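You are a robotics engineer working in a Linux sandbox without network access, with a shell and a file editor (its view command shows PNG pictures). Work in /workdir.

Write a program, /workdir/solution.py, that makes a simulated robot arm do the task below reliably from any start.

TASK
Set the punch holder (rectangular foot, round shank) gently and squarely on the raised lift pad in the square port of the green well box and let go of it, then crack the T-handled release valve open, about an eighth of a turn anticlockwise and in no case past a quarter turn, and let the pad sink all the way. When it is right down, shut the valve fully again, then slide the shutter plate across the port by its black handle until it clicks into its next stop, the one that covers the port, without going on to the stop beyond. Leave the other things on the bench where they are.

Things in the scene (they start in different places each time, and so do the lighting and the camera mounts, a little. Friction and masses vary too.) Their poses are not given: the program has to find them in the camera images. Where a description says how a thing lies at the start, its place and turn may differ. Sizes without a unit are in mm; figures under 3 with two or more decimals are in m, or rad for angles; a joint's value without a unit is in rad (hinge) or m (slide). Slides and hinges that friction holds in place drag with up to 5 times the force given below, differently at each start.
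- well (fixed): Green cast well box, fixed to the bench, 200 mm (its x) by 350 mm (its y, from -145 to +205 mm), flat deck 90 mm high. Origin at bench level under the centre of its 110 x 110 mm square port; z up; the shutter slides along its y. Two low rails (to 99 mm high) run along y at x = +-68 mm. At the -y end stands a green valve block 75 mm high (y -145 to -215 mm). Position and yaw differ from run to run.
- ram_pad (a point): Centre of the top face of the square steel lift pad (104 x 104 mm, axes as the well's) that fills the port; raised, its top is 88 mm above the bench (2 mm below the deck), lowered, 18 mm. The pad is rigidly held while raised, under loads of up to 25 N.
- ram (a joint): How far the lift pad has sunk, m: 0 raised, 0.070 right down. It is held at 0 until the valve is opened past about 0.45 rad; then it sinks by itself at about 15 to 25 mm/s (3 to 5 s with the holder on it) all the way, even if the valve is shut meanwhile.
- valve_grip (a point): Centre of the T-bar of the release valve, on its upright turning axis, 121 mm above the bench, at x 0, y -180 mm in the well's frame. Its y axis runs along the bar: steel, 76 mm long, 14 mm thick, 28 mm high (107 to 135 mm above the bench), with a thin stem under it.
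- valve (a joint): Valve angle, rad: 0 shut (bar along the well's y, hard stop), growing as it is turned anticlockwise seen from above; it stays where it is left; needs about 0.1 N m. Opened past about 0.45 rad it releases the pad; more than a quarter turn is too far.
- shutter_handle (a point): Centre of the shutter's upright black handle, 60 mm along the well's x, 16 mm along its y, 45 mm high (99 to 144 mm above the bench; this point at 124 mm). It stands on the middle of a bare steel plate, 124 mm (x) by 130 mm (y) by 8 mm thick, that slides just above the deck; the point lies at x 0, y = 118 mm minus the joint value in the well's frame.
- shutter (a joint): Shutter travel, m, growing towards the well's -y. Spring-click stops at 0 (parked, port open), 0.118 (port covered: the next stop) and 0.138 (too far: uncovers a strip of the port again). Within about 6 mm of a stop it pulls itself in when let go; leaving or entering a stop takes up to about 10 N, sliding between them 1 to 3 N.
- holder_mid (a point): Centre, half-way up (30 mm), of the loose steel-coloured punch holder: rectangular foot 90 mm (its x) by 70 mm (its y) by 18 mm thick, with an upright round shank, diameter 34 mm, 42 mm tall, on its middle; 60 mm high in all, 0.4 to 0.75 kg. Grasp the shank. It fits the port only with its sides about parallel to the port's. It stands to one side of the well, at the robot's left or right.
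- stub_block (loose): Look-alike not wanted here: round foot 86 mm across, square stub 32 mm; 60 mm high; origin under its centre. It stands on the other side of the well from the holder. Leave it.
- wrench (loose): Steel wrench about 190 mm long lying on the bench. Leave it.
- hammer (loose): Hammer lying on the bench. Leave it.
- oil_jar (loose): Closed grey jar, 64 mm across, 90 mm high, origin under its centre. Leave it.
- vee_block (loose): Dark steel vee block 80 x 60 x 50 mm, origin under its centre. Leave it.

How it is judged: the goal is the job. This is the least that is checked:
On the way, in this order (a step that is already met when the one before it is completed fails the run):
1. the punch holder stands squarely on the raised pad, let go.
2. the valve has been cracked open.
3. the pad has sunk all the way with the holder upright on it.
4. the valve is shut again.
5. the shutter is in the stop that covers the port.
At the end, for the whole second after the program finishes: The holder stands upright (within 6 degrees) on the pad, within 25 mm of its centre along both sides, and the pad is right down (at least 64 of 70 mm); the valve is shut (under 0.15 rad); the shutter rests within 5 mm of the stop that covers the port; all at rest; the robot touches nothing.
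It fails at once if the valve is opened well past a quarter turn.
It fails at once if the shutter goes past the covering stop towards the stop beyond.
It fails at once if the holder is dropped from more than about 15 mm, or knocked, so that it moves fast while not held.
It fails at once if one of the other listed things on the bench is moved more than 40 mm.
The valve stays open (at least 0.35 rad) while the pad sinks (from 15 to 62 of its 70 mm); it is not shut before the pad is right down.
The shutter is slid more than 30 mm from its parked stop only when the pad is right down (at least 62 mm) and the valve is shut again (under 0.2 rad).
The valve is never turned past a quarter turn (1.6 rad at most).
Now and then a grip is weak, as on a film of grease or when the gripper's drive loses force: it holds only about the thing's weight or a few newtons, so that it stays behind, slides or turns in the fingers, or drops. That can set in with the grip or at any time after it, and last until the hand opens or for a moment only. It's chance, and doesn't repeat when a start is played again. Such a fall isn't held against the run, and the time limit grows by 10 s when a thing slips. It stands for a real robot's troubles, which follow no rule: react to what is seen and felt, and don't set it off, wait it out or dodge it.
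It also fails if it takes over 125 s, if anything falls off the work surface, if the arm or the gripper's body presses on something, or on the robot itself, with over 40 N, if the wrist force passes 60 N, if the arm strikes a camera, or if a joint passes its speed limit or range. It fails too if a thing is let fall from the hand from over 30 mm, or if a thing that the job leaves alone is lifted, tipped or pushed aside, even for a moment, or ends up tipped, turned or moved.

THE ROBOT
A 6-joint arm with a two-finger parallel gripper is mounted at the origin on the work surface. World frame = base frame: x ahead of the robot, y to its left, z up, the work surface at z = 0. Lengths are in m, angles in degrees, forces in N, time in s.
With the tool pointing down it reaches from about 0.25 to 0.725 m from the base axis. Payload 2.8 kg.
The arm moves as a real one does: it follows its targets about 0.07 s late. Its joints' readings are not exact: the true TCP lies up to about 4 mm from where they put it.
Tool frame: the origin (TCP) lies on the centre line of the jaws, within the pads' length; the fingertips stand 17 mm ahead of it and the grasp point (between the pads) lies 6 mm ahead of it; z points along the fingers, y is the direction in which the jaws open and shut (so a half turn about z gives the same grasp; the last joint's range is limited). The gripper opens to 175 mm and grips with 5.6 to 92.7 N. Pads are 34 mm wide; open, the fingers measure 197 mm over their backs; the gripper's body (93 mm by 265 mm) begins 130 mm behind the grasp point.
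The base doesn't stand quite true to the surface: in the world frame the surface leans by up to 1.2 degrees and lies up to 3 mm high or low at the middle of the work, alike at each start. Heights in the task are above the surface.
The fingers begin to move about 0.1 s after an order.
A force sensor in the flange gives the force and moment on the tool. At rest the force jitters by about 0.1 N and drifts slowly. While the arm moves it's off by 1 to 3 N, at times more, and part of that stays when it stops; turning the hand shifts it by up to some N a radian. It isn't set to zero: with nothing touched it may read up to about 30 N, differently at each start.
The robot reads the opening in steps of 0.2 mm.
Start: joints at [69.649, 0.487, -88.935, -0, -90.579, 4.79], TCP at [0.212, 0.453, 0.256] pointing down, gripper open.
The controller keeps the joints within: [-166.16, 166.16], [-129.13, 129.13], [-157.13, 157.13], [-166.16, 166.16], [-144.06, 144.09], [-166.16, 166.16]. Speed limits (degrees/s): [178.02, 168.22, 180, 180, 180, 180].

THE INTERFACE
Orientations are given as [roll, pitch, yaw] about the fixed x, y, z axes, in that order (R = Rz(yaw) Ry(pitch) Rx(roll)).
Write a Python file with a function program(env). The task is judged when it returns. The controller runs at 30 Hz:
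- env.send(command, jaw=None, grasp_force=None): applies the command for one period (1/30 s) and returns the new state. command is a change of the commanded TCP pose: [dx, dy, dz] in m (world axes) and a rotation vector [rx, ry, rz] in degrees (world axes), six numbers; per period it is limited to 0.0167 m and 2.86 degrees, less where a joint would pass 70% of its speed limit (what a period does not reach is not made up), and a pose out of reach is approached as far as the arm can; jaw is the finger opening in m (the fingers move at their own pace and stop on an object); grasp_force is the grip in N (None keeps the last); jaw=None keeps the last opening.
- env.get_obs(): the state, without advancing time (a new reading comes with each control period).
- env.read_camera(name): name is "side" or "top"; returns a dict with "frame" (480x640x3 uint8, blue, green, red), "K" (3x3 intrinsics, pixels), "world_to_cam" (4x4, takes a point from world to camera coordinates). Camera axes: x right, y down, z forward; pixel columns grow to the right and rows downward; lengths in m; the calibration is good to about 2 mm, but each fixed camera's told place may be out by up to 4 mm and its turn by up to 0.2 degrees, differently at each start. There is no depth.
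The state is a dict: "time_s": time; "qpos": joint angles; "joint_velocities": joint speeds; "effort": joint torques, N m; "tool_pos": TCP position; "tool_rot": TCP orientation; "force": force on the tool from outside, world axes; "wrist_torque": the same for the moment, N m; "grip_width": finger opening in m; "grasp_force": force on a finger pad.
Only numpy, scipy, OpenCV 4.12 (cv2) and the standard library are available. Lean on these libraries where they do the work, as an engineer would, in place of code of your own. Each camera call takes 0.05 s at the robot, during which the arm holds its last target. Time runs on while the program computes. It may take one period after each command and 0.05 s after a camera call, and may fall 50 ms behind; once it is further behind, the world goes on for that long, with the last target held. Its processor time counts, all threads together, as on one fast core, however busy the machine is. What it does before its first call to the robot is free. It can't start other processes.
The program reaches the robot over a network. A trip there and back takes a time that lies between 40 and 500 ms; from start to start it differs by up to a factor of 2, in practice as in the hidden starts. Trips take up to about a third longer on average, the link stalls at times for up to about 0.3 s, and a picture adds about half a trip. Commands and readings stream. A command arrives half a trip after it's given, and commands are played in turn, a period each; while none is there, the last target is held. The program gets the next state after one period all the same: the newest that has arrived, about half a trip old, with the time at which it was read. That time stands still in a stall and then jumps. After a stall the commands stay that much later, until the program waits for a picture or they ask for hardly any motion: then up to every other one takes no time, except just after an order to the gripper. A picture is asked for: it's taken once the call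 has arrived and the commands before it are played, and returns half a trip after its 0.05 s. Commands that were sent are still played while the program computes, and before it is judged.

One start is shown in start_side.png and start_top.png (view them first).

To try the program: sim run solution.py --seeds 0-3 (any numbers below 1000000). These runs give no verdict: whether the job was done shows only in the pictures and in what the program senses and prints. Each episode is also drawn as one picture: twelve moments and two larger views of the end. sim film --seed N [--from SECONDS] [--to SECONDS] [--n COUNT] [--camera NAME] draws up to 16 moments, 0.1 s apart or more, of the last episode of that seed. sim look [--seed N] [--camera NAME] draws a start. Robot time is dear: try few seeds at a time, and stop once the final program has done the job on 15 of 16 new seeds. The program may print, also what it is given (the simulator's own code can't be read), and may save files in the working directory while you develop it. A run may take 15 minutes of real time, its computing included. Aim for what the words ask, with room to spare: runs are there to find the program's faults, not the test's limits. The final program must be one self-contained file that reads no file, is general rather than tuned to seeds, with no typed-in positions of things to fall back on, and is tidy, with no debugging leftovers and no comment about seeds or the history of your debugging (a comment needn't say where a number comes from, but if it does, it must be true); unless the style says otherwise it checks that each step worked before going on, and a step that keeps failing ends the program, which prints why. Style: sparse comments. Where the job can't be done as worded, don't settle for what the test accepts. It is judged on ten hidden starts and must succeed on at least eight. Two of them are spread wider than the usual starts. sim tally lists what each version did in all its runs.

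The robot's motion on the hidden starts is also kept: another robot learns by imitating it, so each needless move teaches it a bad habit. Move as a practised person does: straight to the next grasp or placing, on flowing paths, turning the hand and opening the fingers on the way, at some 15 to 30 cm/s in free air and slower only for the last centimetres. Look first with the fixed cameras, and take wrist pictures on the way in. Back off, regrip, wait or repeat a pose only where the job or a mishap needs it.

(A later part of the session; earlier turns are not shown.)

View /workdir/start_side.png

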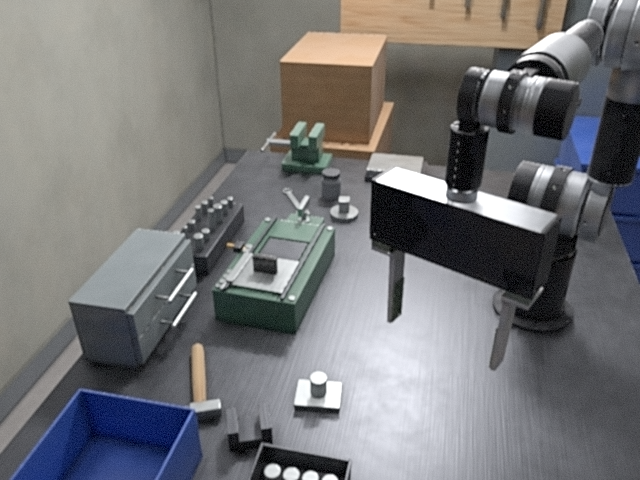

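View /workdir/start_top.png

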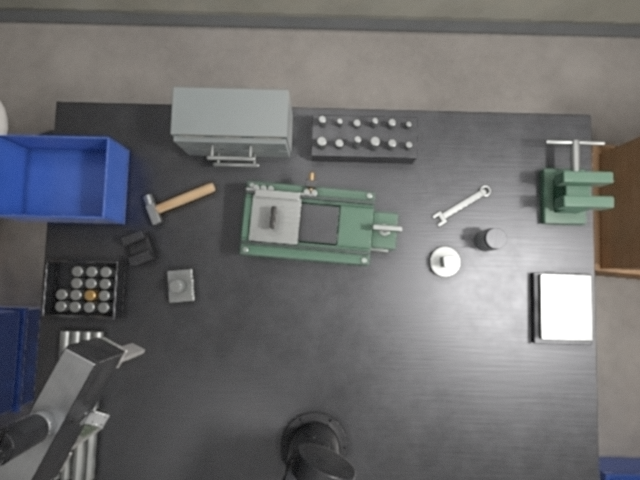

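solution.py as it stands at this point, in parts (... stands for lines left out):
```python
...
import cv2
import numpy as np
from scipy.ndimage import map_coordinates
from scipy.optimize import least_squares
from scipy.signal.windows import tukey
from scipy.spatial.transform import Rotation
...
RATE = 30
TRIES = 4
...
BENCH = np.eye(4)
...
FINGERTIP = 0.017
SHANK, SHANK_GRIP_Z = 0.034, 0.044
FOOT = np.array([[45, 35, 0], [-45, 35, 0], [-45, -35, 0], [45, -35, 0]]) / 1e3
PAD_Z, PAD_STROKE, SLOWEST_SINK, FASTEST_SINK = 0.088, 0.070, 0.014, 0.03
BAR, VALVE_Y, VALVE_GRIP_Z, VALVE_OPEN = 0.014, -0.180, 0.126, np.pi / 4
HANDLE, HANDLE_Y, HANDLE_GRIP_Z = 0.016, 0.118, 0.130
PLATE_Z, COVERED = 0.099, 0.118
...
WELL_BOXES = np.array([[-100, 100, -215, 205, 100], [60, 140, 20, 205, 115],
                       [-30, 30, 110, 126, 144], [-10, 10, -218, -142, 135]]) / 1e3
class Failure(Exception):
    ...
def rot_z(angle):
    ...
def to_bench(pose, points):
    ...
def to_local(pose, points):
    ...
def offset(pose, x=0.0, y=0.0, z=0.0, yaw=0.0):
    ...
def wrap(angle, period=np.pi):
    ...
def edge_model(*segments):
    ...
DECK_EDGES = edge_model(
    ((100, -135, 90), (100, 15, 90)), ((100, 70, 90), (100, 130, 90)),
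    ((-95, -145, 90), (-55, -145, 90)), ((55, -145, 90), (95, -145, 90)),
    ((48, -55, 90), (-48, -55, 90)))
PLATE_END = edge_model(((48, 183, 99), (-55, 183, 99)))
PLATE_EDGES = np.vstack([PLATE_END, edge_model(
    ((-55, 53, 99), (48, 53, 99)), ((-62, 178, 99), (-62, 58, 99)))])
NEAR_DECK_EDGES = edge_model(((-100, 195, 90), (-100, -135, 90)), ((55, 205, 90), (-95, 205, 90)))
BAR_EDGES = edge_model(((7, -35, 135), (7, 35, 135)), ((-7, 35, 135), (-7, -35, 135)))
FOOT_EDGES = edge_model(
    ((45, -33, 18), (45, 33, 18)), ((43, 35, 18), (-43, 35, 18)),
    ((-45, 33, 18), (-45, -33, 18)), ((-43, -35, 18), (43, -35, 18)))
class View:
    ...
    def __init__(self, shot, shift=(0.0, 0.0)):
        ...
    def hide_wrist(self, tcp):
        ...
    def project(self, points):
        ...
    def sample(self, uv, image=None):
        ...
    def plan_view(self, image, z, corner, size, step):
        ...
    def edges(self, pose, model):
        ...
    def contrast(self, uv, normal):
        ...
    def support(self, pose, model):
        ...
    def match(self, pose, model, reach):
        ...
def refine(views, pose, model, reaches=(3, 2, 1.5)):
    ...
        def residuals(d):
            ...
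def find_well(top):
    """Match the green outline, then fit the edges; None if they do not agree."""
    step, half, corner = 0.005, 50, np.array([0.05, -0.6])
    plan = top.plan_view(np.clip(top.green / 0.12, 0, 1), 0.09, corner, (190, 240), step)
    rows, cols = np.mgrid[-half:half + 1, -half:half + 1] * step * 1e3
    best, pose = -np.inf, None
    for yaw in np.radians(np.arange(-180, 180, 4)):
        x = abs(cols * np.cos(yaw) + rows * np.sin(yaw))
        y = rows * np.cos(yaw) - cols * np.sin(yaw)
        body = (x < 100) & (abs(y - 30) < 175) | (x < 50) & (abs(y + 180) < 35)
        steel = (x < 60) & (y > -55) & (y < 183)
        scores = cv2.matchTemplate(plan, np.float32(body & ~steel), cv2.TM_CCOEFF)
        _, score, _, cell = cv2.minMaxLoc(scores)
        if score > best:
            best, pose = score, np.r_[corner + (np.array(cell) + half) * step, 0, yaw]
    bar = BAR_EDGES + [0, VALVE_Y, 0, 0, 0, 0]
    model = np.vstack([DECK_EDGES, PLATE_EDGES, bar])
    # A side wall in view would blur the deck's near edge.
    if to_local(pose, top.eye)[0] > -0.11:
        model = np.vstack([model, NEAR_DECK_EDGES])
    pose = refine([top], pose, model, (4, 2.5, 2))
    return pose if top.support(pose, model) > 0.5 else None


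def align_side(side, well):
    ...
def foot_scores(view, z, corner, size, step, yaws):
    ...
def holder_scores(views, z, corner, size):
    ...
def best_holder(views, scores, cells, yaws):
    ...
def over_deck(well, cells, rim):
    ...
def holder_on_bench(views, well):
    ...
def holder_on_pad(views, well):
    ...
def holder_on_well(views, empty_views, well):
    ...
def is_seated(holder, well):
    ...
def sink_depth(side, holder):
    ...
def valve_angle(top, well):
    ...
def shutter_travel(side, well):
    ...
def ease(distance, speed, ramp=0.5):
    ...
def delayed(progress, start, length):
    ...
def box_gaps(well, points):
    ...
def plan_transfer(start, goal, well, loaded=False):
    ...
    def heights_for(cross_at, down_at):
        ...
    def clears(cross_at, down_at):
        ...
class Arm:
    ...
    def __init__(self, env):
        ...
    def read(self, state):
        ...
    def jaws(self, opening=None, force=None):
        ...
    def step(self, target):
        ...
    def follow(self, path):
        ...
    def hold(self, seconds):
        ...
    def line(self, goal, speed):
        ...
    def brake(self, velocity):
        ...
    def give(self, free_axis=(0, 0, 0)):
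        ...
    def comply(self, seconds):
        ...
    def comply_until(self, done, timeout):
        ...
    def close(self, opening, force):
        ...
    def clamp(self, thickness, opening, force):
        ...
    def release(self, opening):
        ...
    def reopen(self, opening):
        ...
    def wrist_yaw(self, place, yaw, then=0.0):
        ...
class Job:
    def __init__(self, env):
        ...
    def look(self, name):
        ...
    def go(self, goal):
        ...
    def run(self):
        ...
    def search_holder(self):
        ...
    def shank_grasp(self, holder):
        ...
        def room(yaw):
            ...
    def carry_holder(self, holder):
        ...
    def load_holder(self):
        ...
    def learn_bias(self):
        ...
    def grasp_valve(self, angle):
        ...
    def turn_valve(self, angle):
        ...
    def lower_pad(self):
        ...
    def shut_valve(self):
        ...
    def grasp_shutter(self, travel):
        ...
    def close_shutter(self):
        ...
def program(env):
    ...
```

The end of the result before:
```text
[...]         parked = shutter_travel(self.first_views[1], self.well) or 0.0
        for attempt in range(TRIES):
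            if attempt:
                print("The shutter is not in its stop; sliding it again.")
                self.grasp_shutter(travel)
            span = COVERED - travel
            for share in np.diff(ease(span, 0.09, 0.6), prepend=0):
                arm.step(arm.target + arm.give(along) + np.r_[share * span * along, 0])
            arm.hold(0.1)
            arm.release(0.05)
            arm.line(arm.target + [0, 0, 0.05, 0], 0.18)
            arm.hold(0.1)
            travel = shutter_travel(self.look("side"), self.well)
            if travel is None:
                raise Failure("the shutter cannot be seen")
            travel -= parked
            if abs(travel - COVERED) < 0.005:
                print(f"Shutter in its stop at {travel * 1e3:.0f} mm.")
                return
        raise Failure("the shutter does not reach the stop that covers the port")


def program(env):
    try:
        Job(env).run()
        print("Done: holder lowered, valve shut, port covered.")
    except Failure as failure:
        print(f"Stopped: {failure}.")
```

```bash
cd /workdir; sed -i 's/top.support(pose, model) > 0.5/top.support(pose, model) > 0.3/' solution.py; sim run solution.py --seeds 22-23; sim run solution.py --seeds 41
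```

```text
seed 22: ran (31.94 s, 0.08 s of it while the program computed)
  peaks (forces smoothed over 0.04 s; joint_speed as a share of its limit): {'wrist_N': 14.92, 'joint_speed': 0.35}
  printed:
    Holder on the pad, +1, -4 mm from its centre.
    Pad lowered (last seen 57 mm down, then waited out).
    Shutter in its stop at 118 mm.
    Done: holder lowered, valve shut, port covered.
seed 23: ran (30.04 s, 0.1 s of it while the program computed)
  peaks (forces smoothed over 0.04 s; joint_speed as a share of its limit): {'wrist_N': 27.05, 'joint_speed': 0.31}
  printed:
    Holder on the pad, +2, -7 mm from its centre.
    Pad lowered (last seen 54 mm down, then waited out).
    Shutter in its stop at 118 mm.
    Done: holder lowered, valve shut, port covered.
seed 22 drawn, picture: /workdir/pics/film_56_22.png
seed 23 drawn, picture: /workdir/pics/film_56_23.png
2 run
seed 41: ran (30.39 s, 0.14 s of it while the program computed)
  peaks (forces smoothed over 0.04 s; joint_speed as a share of its limit): {'wrist_N': 20.56, 'joint_speed': 0.33}
  printed:
    Holder on the pad, -1, +0 mm from its centre.
    Pad lowered (last seen 64 mm down, then waited out).
    Shutter in its stop at 118 mm.
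    Done: holder lowered, valve shut, port covered.
seed 41 drawn, picture: /workdir/pics/film_57_41.png
1 run
```

```bash
cd /workdir; sim film --seed 23 --from 2 --to 12 --n 16; sim run solution.py --seeds 100-107
```

```text
picture: /workdir/pics/part_0_23.png
seed 100: ran (28.43 s, 0.09 s of it while the program computed)
  peaks (forces smoothed over 0.04 s; joint_speed as a share of its limit): {'wrist_N': 22.37, 'joint_speed': 0.3}
  printed:
    Holder on the pad, -1, -8 mm from its centre.
    Pad lowered (last seen 63 mm down, then waited out).
    Shutter in its stop at 118 mm.
    Done: holder lowered, valve shut, port covered.
seed 101: ran (28.57 s, 0.12 s of it while the program computed)
  peaks (forces smoothed over 0.04 s; joint_speed as a share of its limit): {'wrist_N': 18.7, 'joint_speed': 0.34}
  printed:
    Holder on the pad, -2, -2 mm from its centre.
    Pad lowered (last seen 56 mm down, then waited out).
    Shutter in its stop at 118 mm.
    Done: holder lowered, valve shut, port covered.
seed 102: ran (31.02 s, 0.12 s of it while the program computed)
  peaks (forces smoothed over 0.04 s; joint_speed as a share of its limit): {'wrist_N': 20.33, 'joint_speed': 0.33}
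  printed:
    Holder on the pad, -0, +1 mm from its centre.
    Pad lowered (last seen 64 mm down, then waited out).
    Shutter in its stop at 118 mm.
    Done: holder lowered, valve shut, port covered.
seed 103: ran (28.77 s, 0.11 s of it while the program computed)
  peaks (forces smoothed over 0.04 s; joint_speed as a share of its limit): {'wrist_N': 24.79, 'joint_speed': 0.33}
  printed:
    Holder on the pad, -2, +6 mm from its centre.
    Pad lowered (last seen 55 mm down, then waited out).
    Shutter in its stop at 118 mm.
    Done: holder lowered, valve shut, port covered.
seed 104: ran (30.92 s, 0.16 s of it while the program computed)
  peaks (forces smoothed over 0.04 s; joint_speed as a share of its limit): {'wrist_N': 19.11, 'joint_speed': 0.3}
  printed:
    Holder on the pad, -1, -4 mm from its centre.
    Pad lowered (last seen 63 mm down, then waited out).
    Shutter in its stop at 118 mm.
    Done: holder lowered, valve shut, port covered.
seed 105: ran (32.02 s, 0.1 s of it while the program computed)
  peaks (forces smoothed over 0.04 s; joint_speed as a share of its limit): {'wrist_N': 21.45, 'joint_speed': 0.32}
  printed:
    Holder on the pad, +3, +4 mm from its centre.
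    Pad lowered (last seen 65 mm down, then waited out).
    Shutter in its stop at 118 mm.
    Done: holder lowered, valve shut, port covered.
seed 106: ran (28.15 s, 0.13 s of it while the program computed)
  peaks (forces smoothed over 0.04 s; joint_speed as a share of its limit): {'wrist_N': 17.03, 'joint_speed': 0.36}
  printed:
    Holder on the pad, -2, -5 mm from its centre.
    Pad lowered (last seen 59 mm down, then waited out).
    Shutter in its stop at 118 mm.
    Done: holder lowered, valve shut, port covered.
seed 107: ran (29.87 s, 0.12 s of it while the program computed)
  peaks (forces smoothed over 0.04 s; joint_speed as a share of its limit): {'wrist_N': 23.07, 'joint_speed': 0.33}
  printed:
    Holder on the pad, -1, -6 mm from its centre.
    Pad lowered (last seen 54 mm down, then waited out).
    Shutter in its stop at 119 mm.
    Done: holder lowered, valve shut, port covered.
seed 100 drawn, picture: /workdir/pics/film_65_100.png
seed 101 drawn, picture: /workdir/pics/film_65_101.png
seed 102 drawn, picture: /workdir/pics/film_65_102.png
seed 103 drawn, picture: /workdir/pics/film_65_103.png
seed 104 drawn, picture: /workdir/pics/film_65_104.png
seed 105 drawn, picture: /workdir/pics/film_65_105.png
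seed 106 drawn, picture: /workdir/pics/film_65_106.png
seed 107 drawn, picture: /workdir/pics/film_65_107.png
8 run
```

View /workdir/pics/part_0_23.png

```bash
cd /workdir; sim run solution.py --seeds 108-115 | grep -v drawn; sim tally
```

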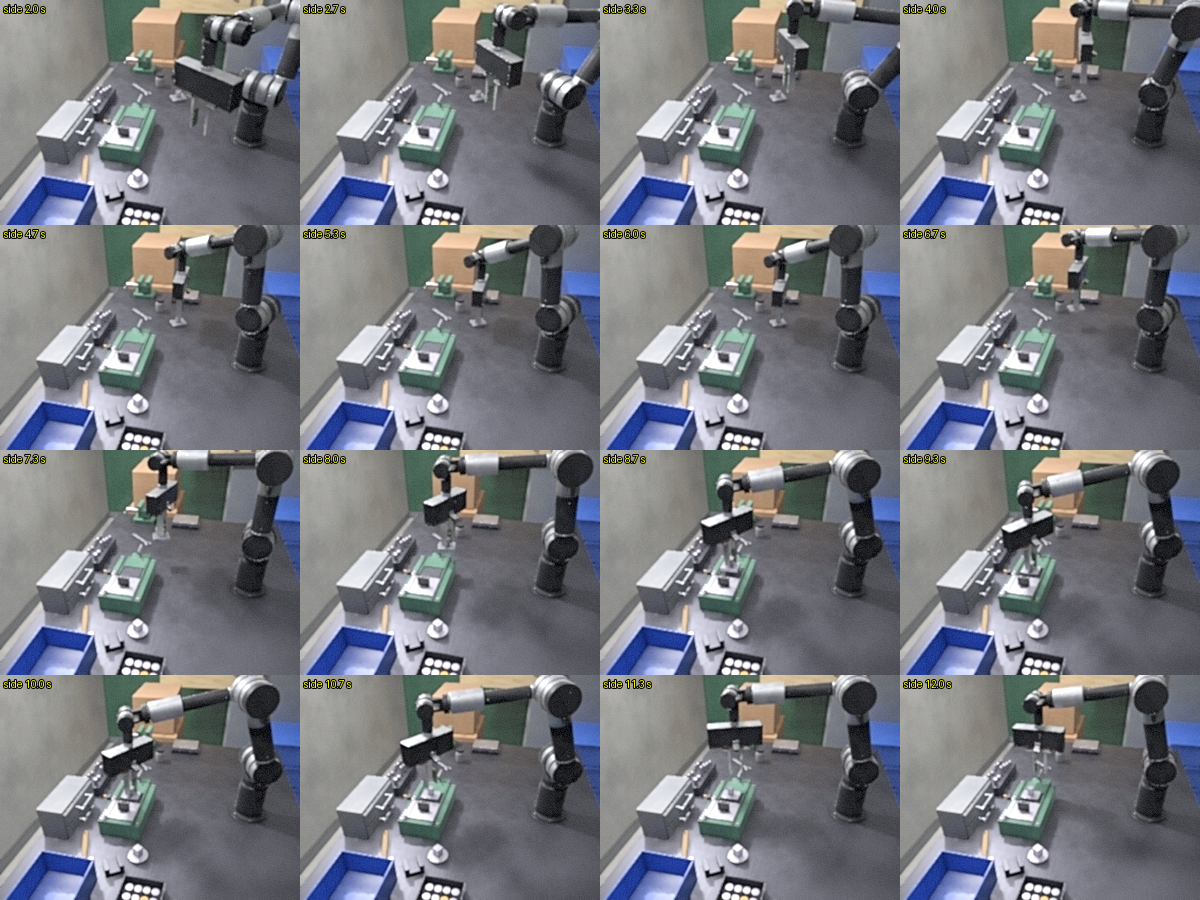

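```text
seed 108: ran (30.04 s, 0.12 s of it while the program computed)
  peaks (forces smoothed over 0.04 s; joint_speed as a share of its limit): {'wrist_N': 21.11, 'joint_speed': 0.33}
  printed:
    Holder on the pad, +1, -5 mm from its centre.
    Pad lowered (last seen 58 mm down, then waited out).
    Shutter in its stop at 117 mm.
    Done: holder lowered, valve shut, port covered.
seed 109: ran (35.71 s, 0.24 s of it while the program computed)
  peaks (forces smoothed over 0.04 s; joint_speed as a share of its limit): {'wrist_N': 31.38, 'joint_speed': 0.36}
  printed:
    The holder was missed or slipped out; looking for it.
    Holder on the pad, -1, -6 mm from its centre.
    Pad lowered (last seen 66 mm down, then waited out).
    Shutter in its stop at 119 mm.
    Done: holder lowered, valve shut, port covered.
seed 110: ran (32.34 s, 0.1 s of it while the program computed)
  peaks (forces smoothed over 0.04 s; joint_speed as a share of its limit): {'wrist_N': 20.3, 'joint_speed': 0.35}
  printed:
    Holder on the pad, -0, -3 mm from its centre.
    Pad lowered (last seen 66 mm down, then waited out).
    Shutter in its stop at 118 mm.
    Done: holder lowered, valve shut, port covered.
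seed 111: ran (33.57 s, 0.12 s of it while the program computed)
  peaks (forces smoothed over 0.04 s; joint_speed as a share of its limit): {'wrist_N': 23.51, 'joint_speed': 0.39}
  printed:
    Holder on the pad, +0, -6 mm from its centre.
    Pad lowered (last seen 56 mm down, then waited out).
    Shutter in its stop at 119 mm.
    Done: holder lowered, valve shut, port covered.
seed 112: ran (28.27 s, 0.12 s of it while the program computed)
  peaks (forces smoothed over 0.04 s; joint_speed as a share of its limit): {'wrist_N': 16.61, 'joint_speed': 0.32}
  printed:
    Holder on the pad, -1, +2 mm from its centre.
    Pad lowered (last seen 59 mm down, then waited out).
    Shutter in its stop at 117 mm.
    Done: holder lowered, valve shut, port covered.
seed 113: ran (28.32 s, 0.11 s of it while the program computed)
  peaks (forces smoothed over 0.04 s; joint_speed as a share of its limit): {'wrist_N': 18.05, 'joint_speed': 0.34}
  printed:
    Holder on the pad, -2, +1 mm from its centre.
    Pad lowered (last seen 62 mm down, then waited out).
    Shutter in its stop at 118 mm.
    Done: holder lowered, valve shut, port covered.
seed 114: ran (29.97 s, 0.16 s of it while the program computed)
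  peaks (forces smoothed over 0.04 s; joint_speed as a share of its limit): {'wrist_N': 17.3, 'joint_speed': 0.3}
  printed:
    Holder on the pad, +1, -8 mm from its centre.
    Pad lowered (last seen 58 mm down, then waited out).
    Shutter in its stop at 118 mm.
    Done: holder lowered, valve shut, port covered.
seed 115: ran (28.07 s, 0.14 s of it while the program computed)
  peaks (forces smoothed over 0.04 s; joint_speed as a share of its limit): {'wrist_N': 15.3, 'joint_speed': 0.38}
  printed:
    Holder on the pad, -2, -0 mm from its centre.
    Pad lowered (last seen 54 mm down, then waited out).
    Shutter in its stop at 117 mm.
    Done: holder lowered, valve shut, port covered.
8 run
version 1, cap.py: 2 runs, on seeds 0-1; peak wrist force 0 N, highest fall 0 mm, largest shift of a thing to be left alone 0 mm
version 2, cap.py: 12 runs, on seeds 2-13; peak wrist force 0 N, highest fall 0 mm, largest shift of a thing to be left alone 0 mm
version 3, probe.py: 1 runs, on seeds 4; peak wrist force 61 N, highest fall 0 mm, largest shift of a thing to be left alone 0 mm
version 4, probe.py: 1 runs, on seeds 7; peak wrist force 31 N, highest fall 0 mm, largest shift of a thing to be left alone 0 mm
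version 5, dev.py: 4 runs, on seeds 0-3; peak wrist force 26 N, highest fall 0 mm, largest shift of a thing to be left alone 0 mm
version 6, dev.py: 8 runs, on seeds 5-12; peak wrist force 30 N, highest fall 0 mm, largest shift of a thing to be left alone 0 mm
version 7, fault.py: 2 runs, on seeds 10,12; peak wrist force 19 N, highest fall 0 mm, largest shift of a thing to be left alone 0 mm
version 8, cap.py: 24 runs, on seeds 20-43; peak wrist force 0 N, highest fall 0 mm, largest shift of a thing to be left alone 0 mm
version 9, solution.py as it stands: 19 runs, on seeds 22-23,41,100-115; peak wrist force 31 N, highest fall 0 mm, largest shift of a thing to be left alone 0 mm
```

```bash
cd /workdir; sim film --seed 109 --from 3 --to 14 --n 16; for s in 20 21 22 40 41 42 43; do sim look --seed $s --camera top; done > looks.txt; python3 - <<'E'
import cv2,glob,numpy as np
ims=[]
for s in range(100,116):
    im=cv2.imread(glob.glob(f'pics/film_*_{s}.png')[0]);ims.append(im[775:1075,680:1080])
cv2.imwrite('z.png',np.vstack([np.hstack(ims[k:k+4]) for k in range(0,16,4)]))
ims=[cv2.resize(cv2.imread(l.split()[-1]),(480,360)) for l in open('looks.txt')];ims.append(ims[0]*0)
cv2.imwrite('z2.png',np.vstack([np.hstack(ims[:4]),np.hstack(ims[4:])]))
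E
cp $(ls -t pics/part_*_109.png|head -1) z3.png
```

View /workdir/z.png

View /workdir/z2.png

View /workdir/z3.png

```text
picture: /workdir/pics/part_1_109.png
```

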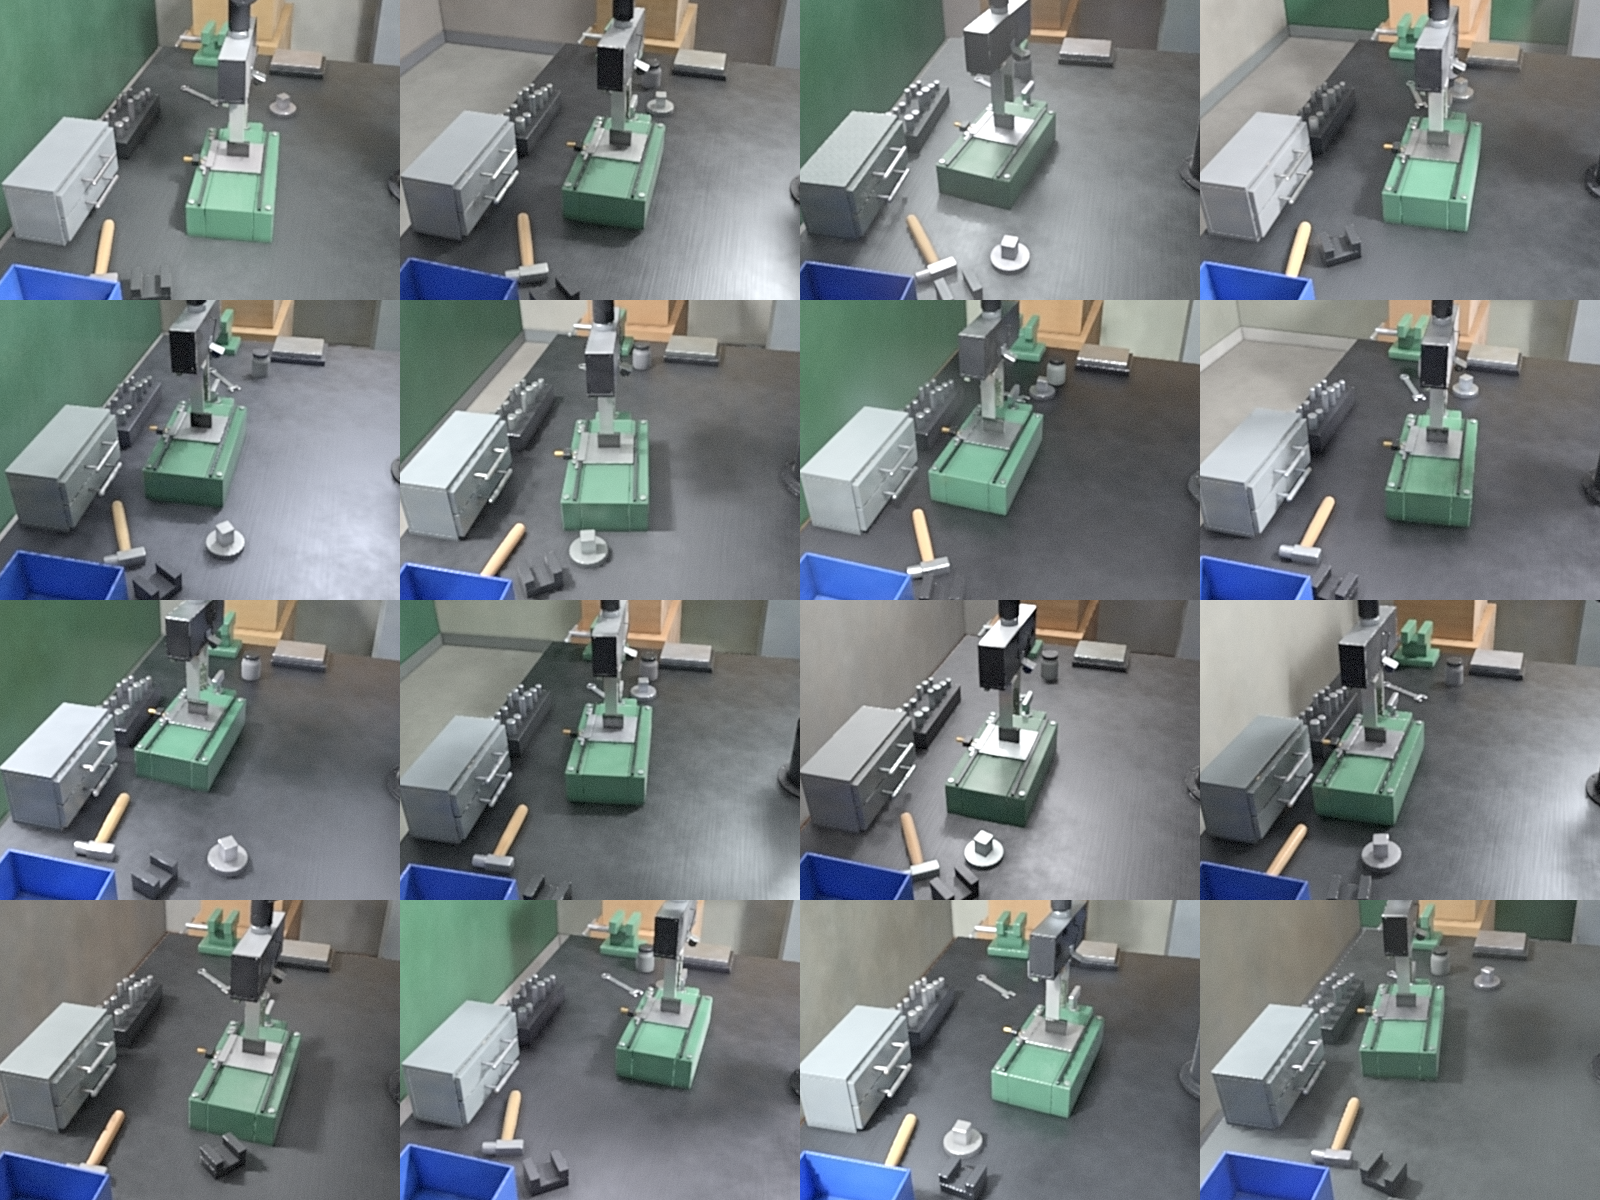

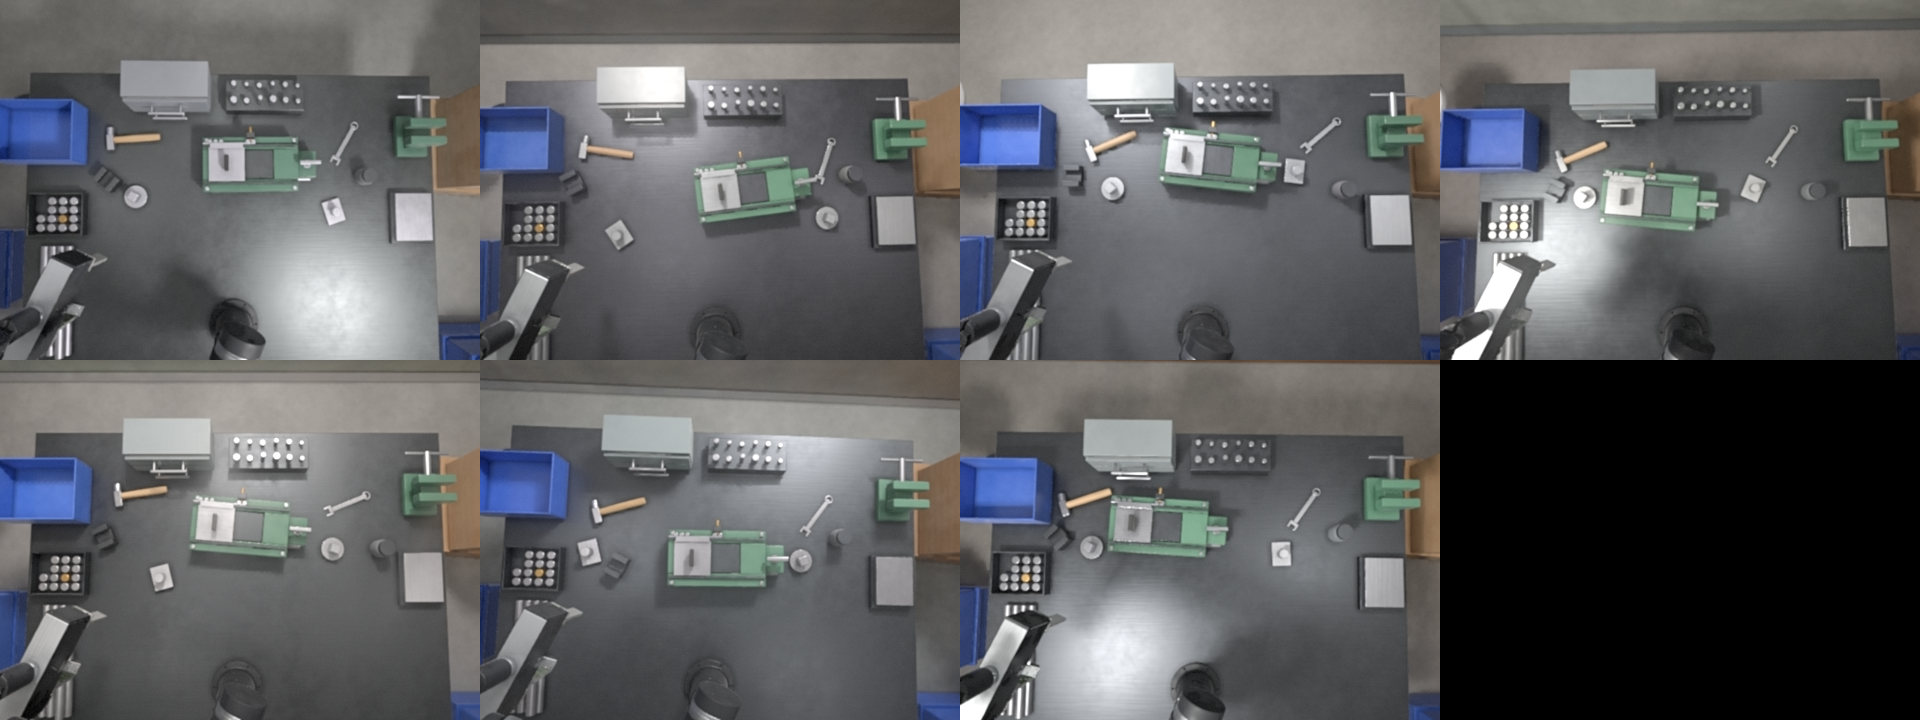

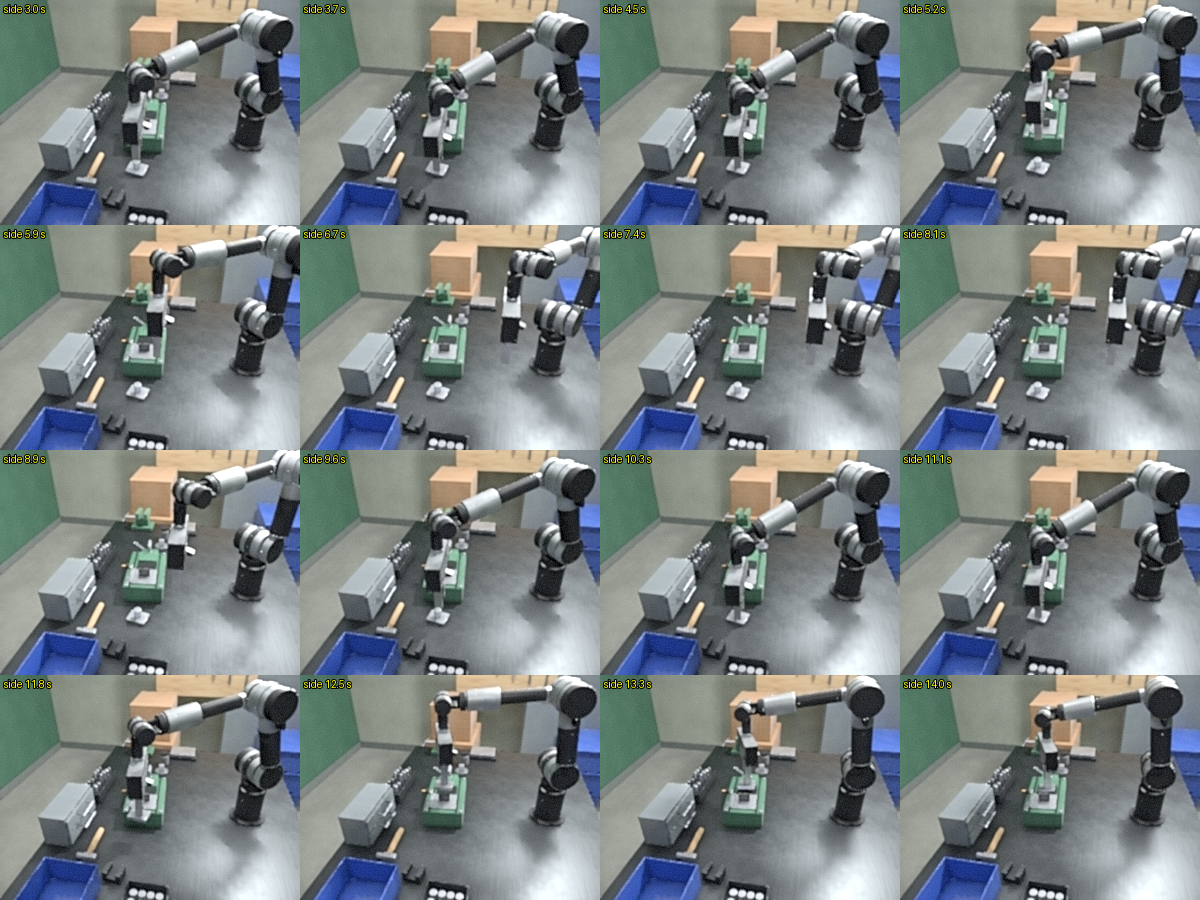

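```bash
cd /workdir; grep -niE 'dbg|seed|pickle|[^_e]open\(' solution.py; python3 -m py_compile solution.py && wc -l solution.py; sim tally | tail -1
```

```text
708 solution.py
version 9, solution.py as it stands: 19 runs, on seeds 22-23,41,100-115; peak wrist force 31 N, highest fall 0 mm, largest shift of a thing to be left alone 0 mm
```

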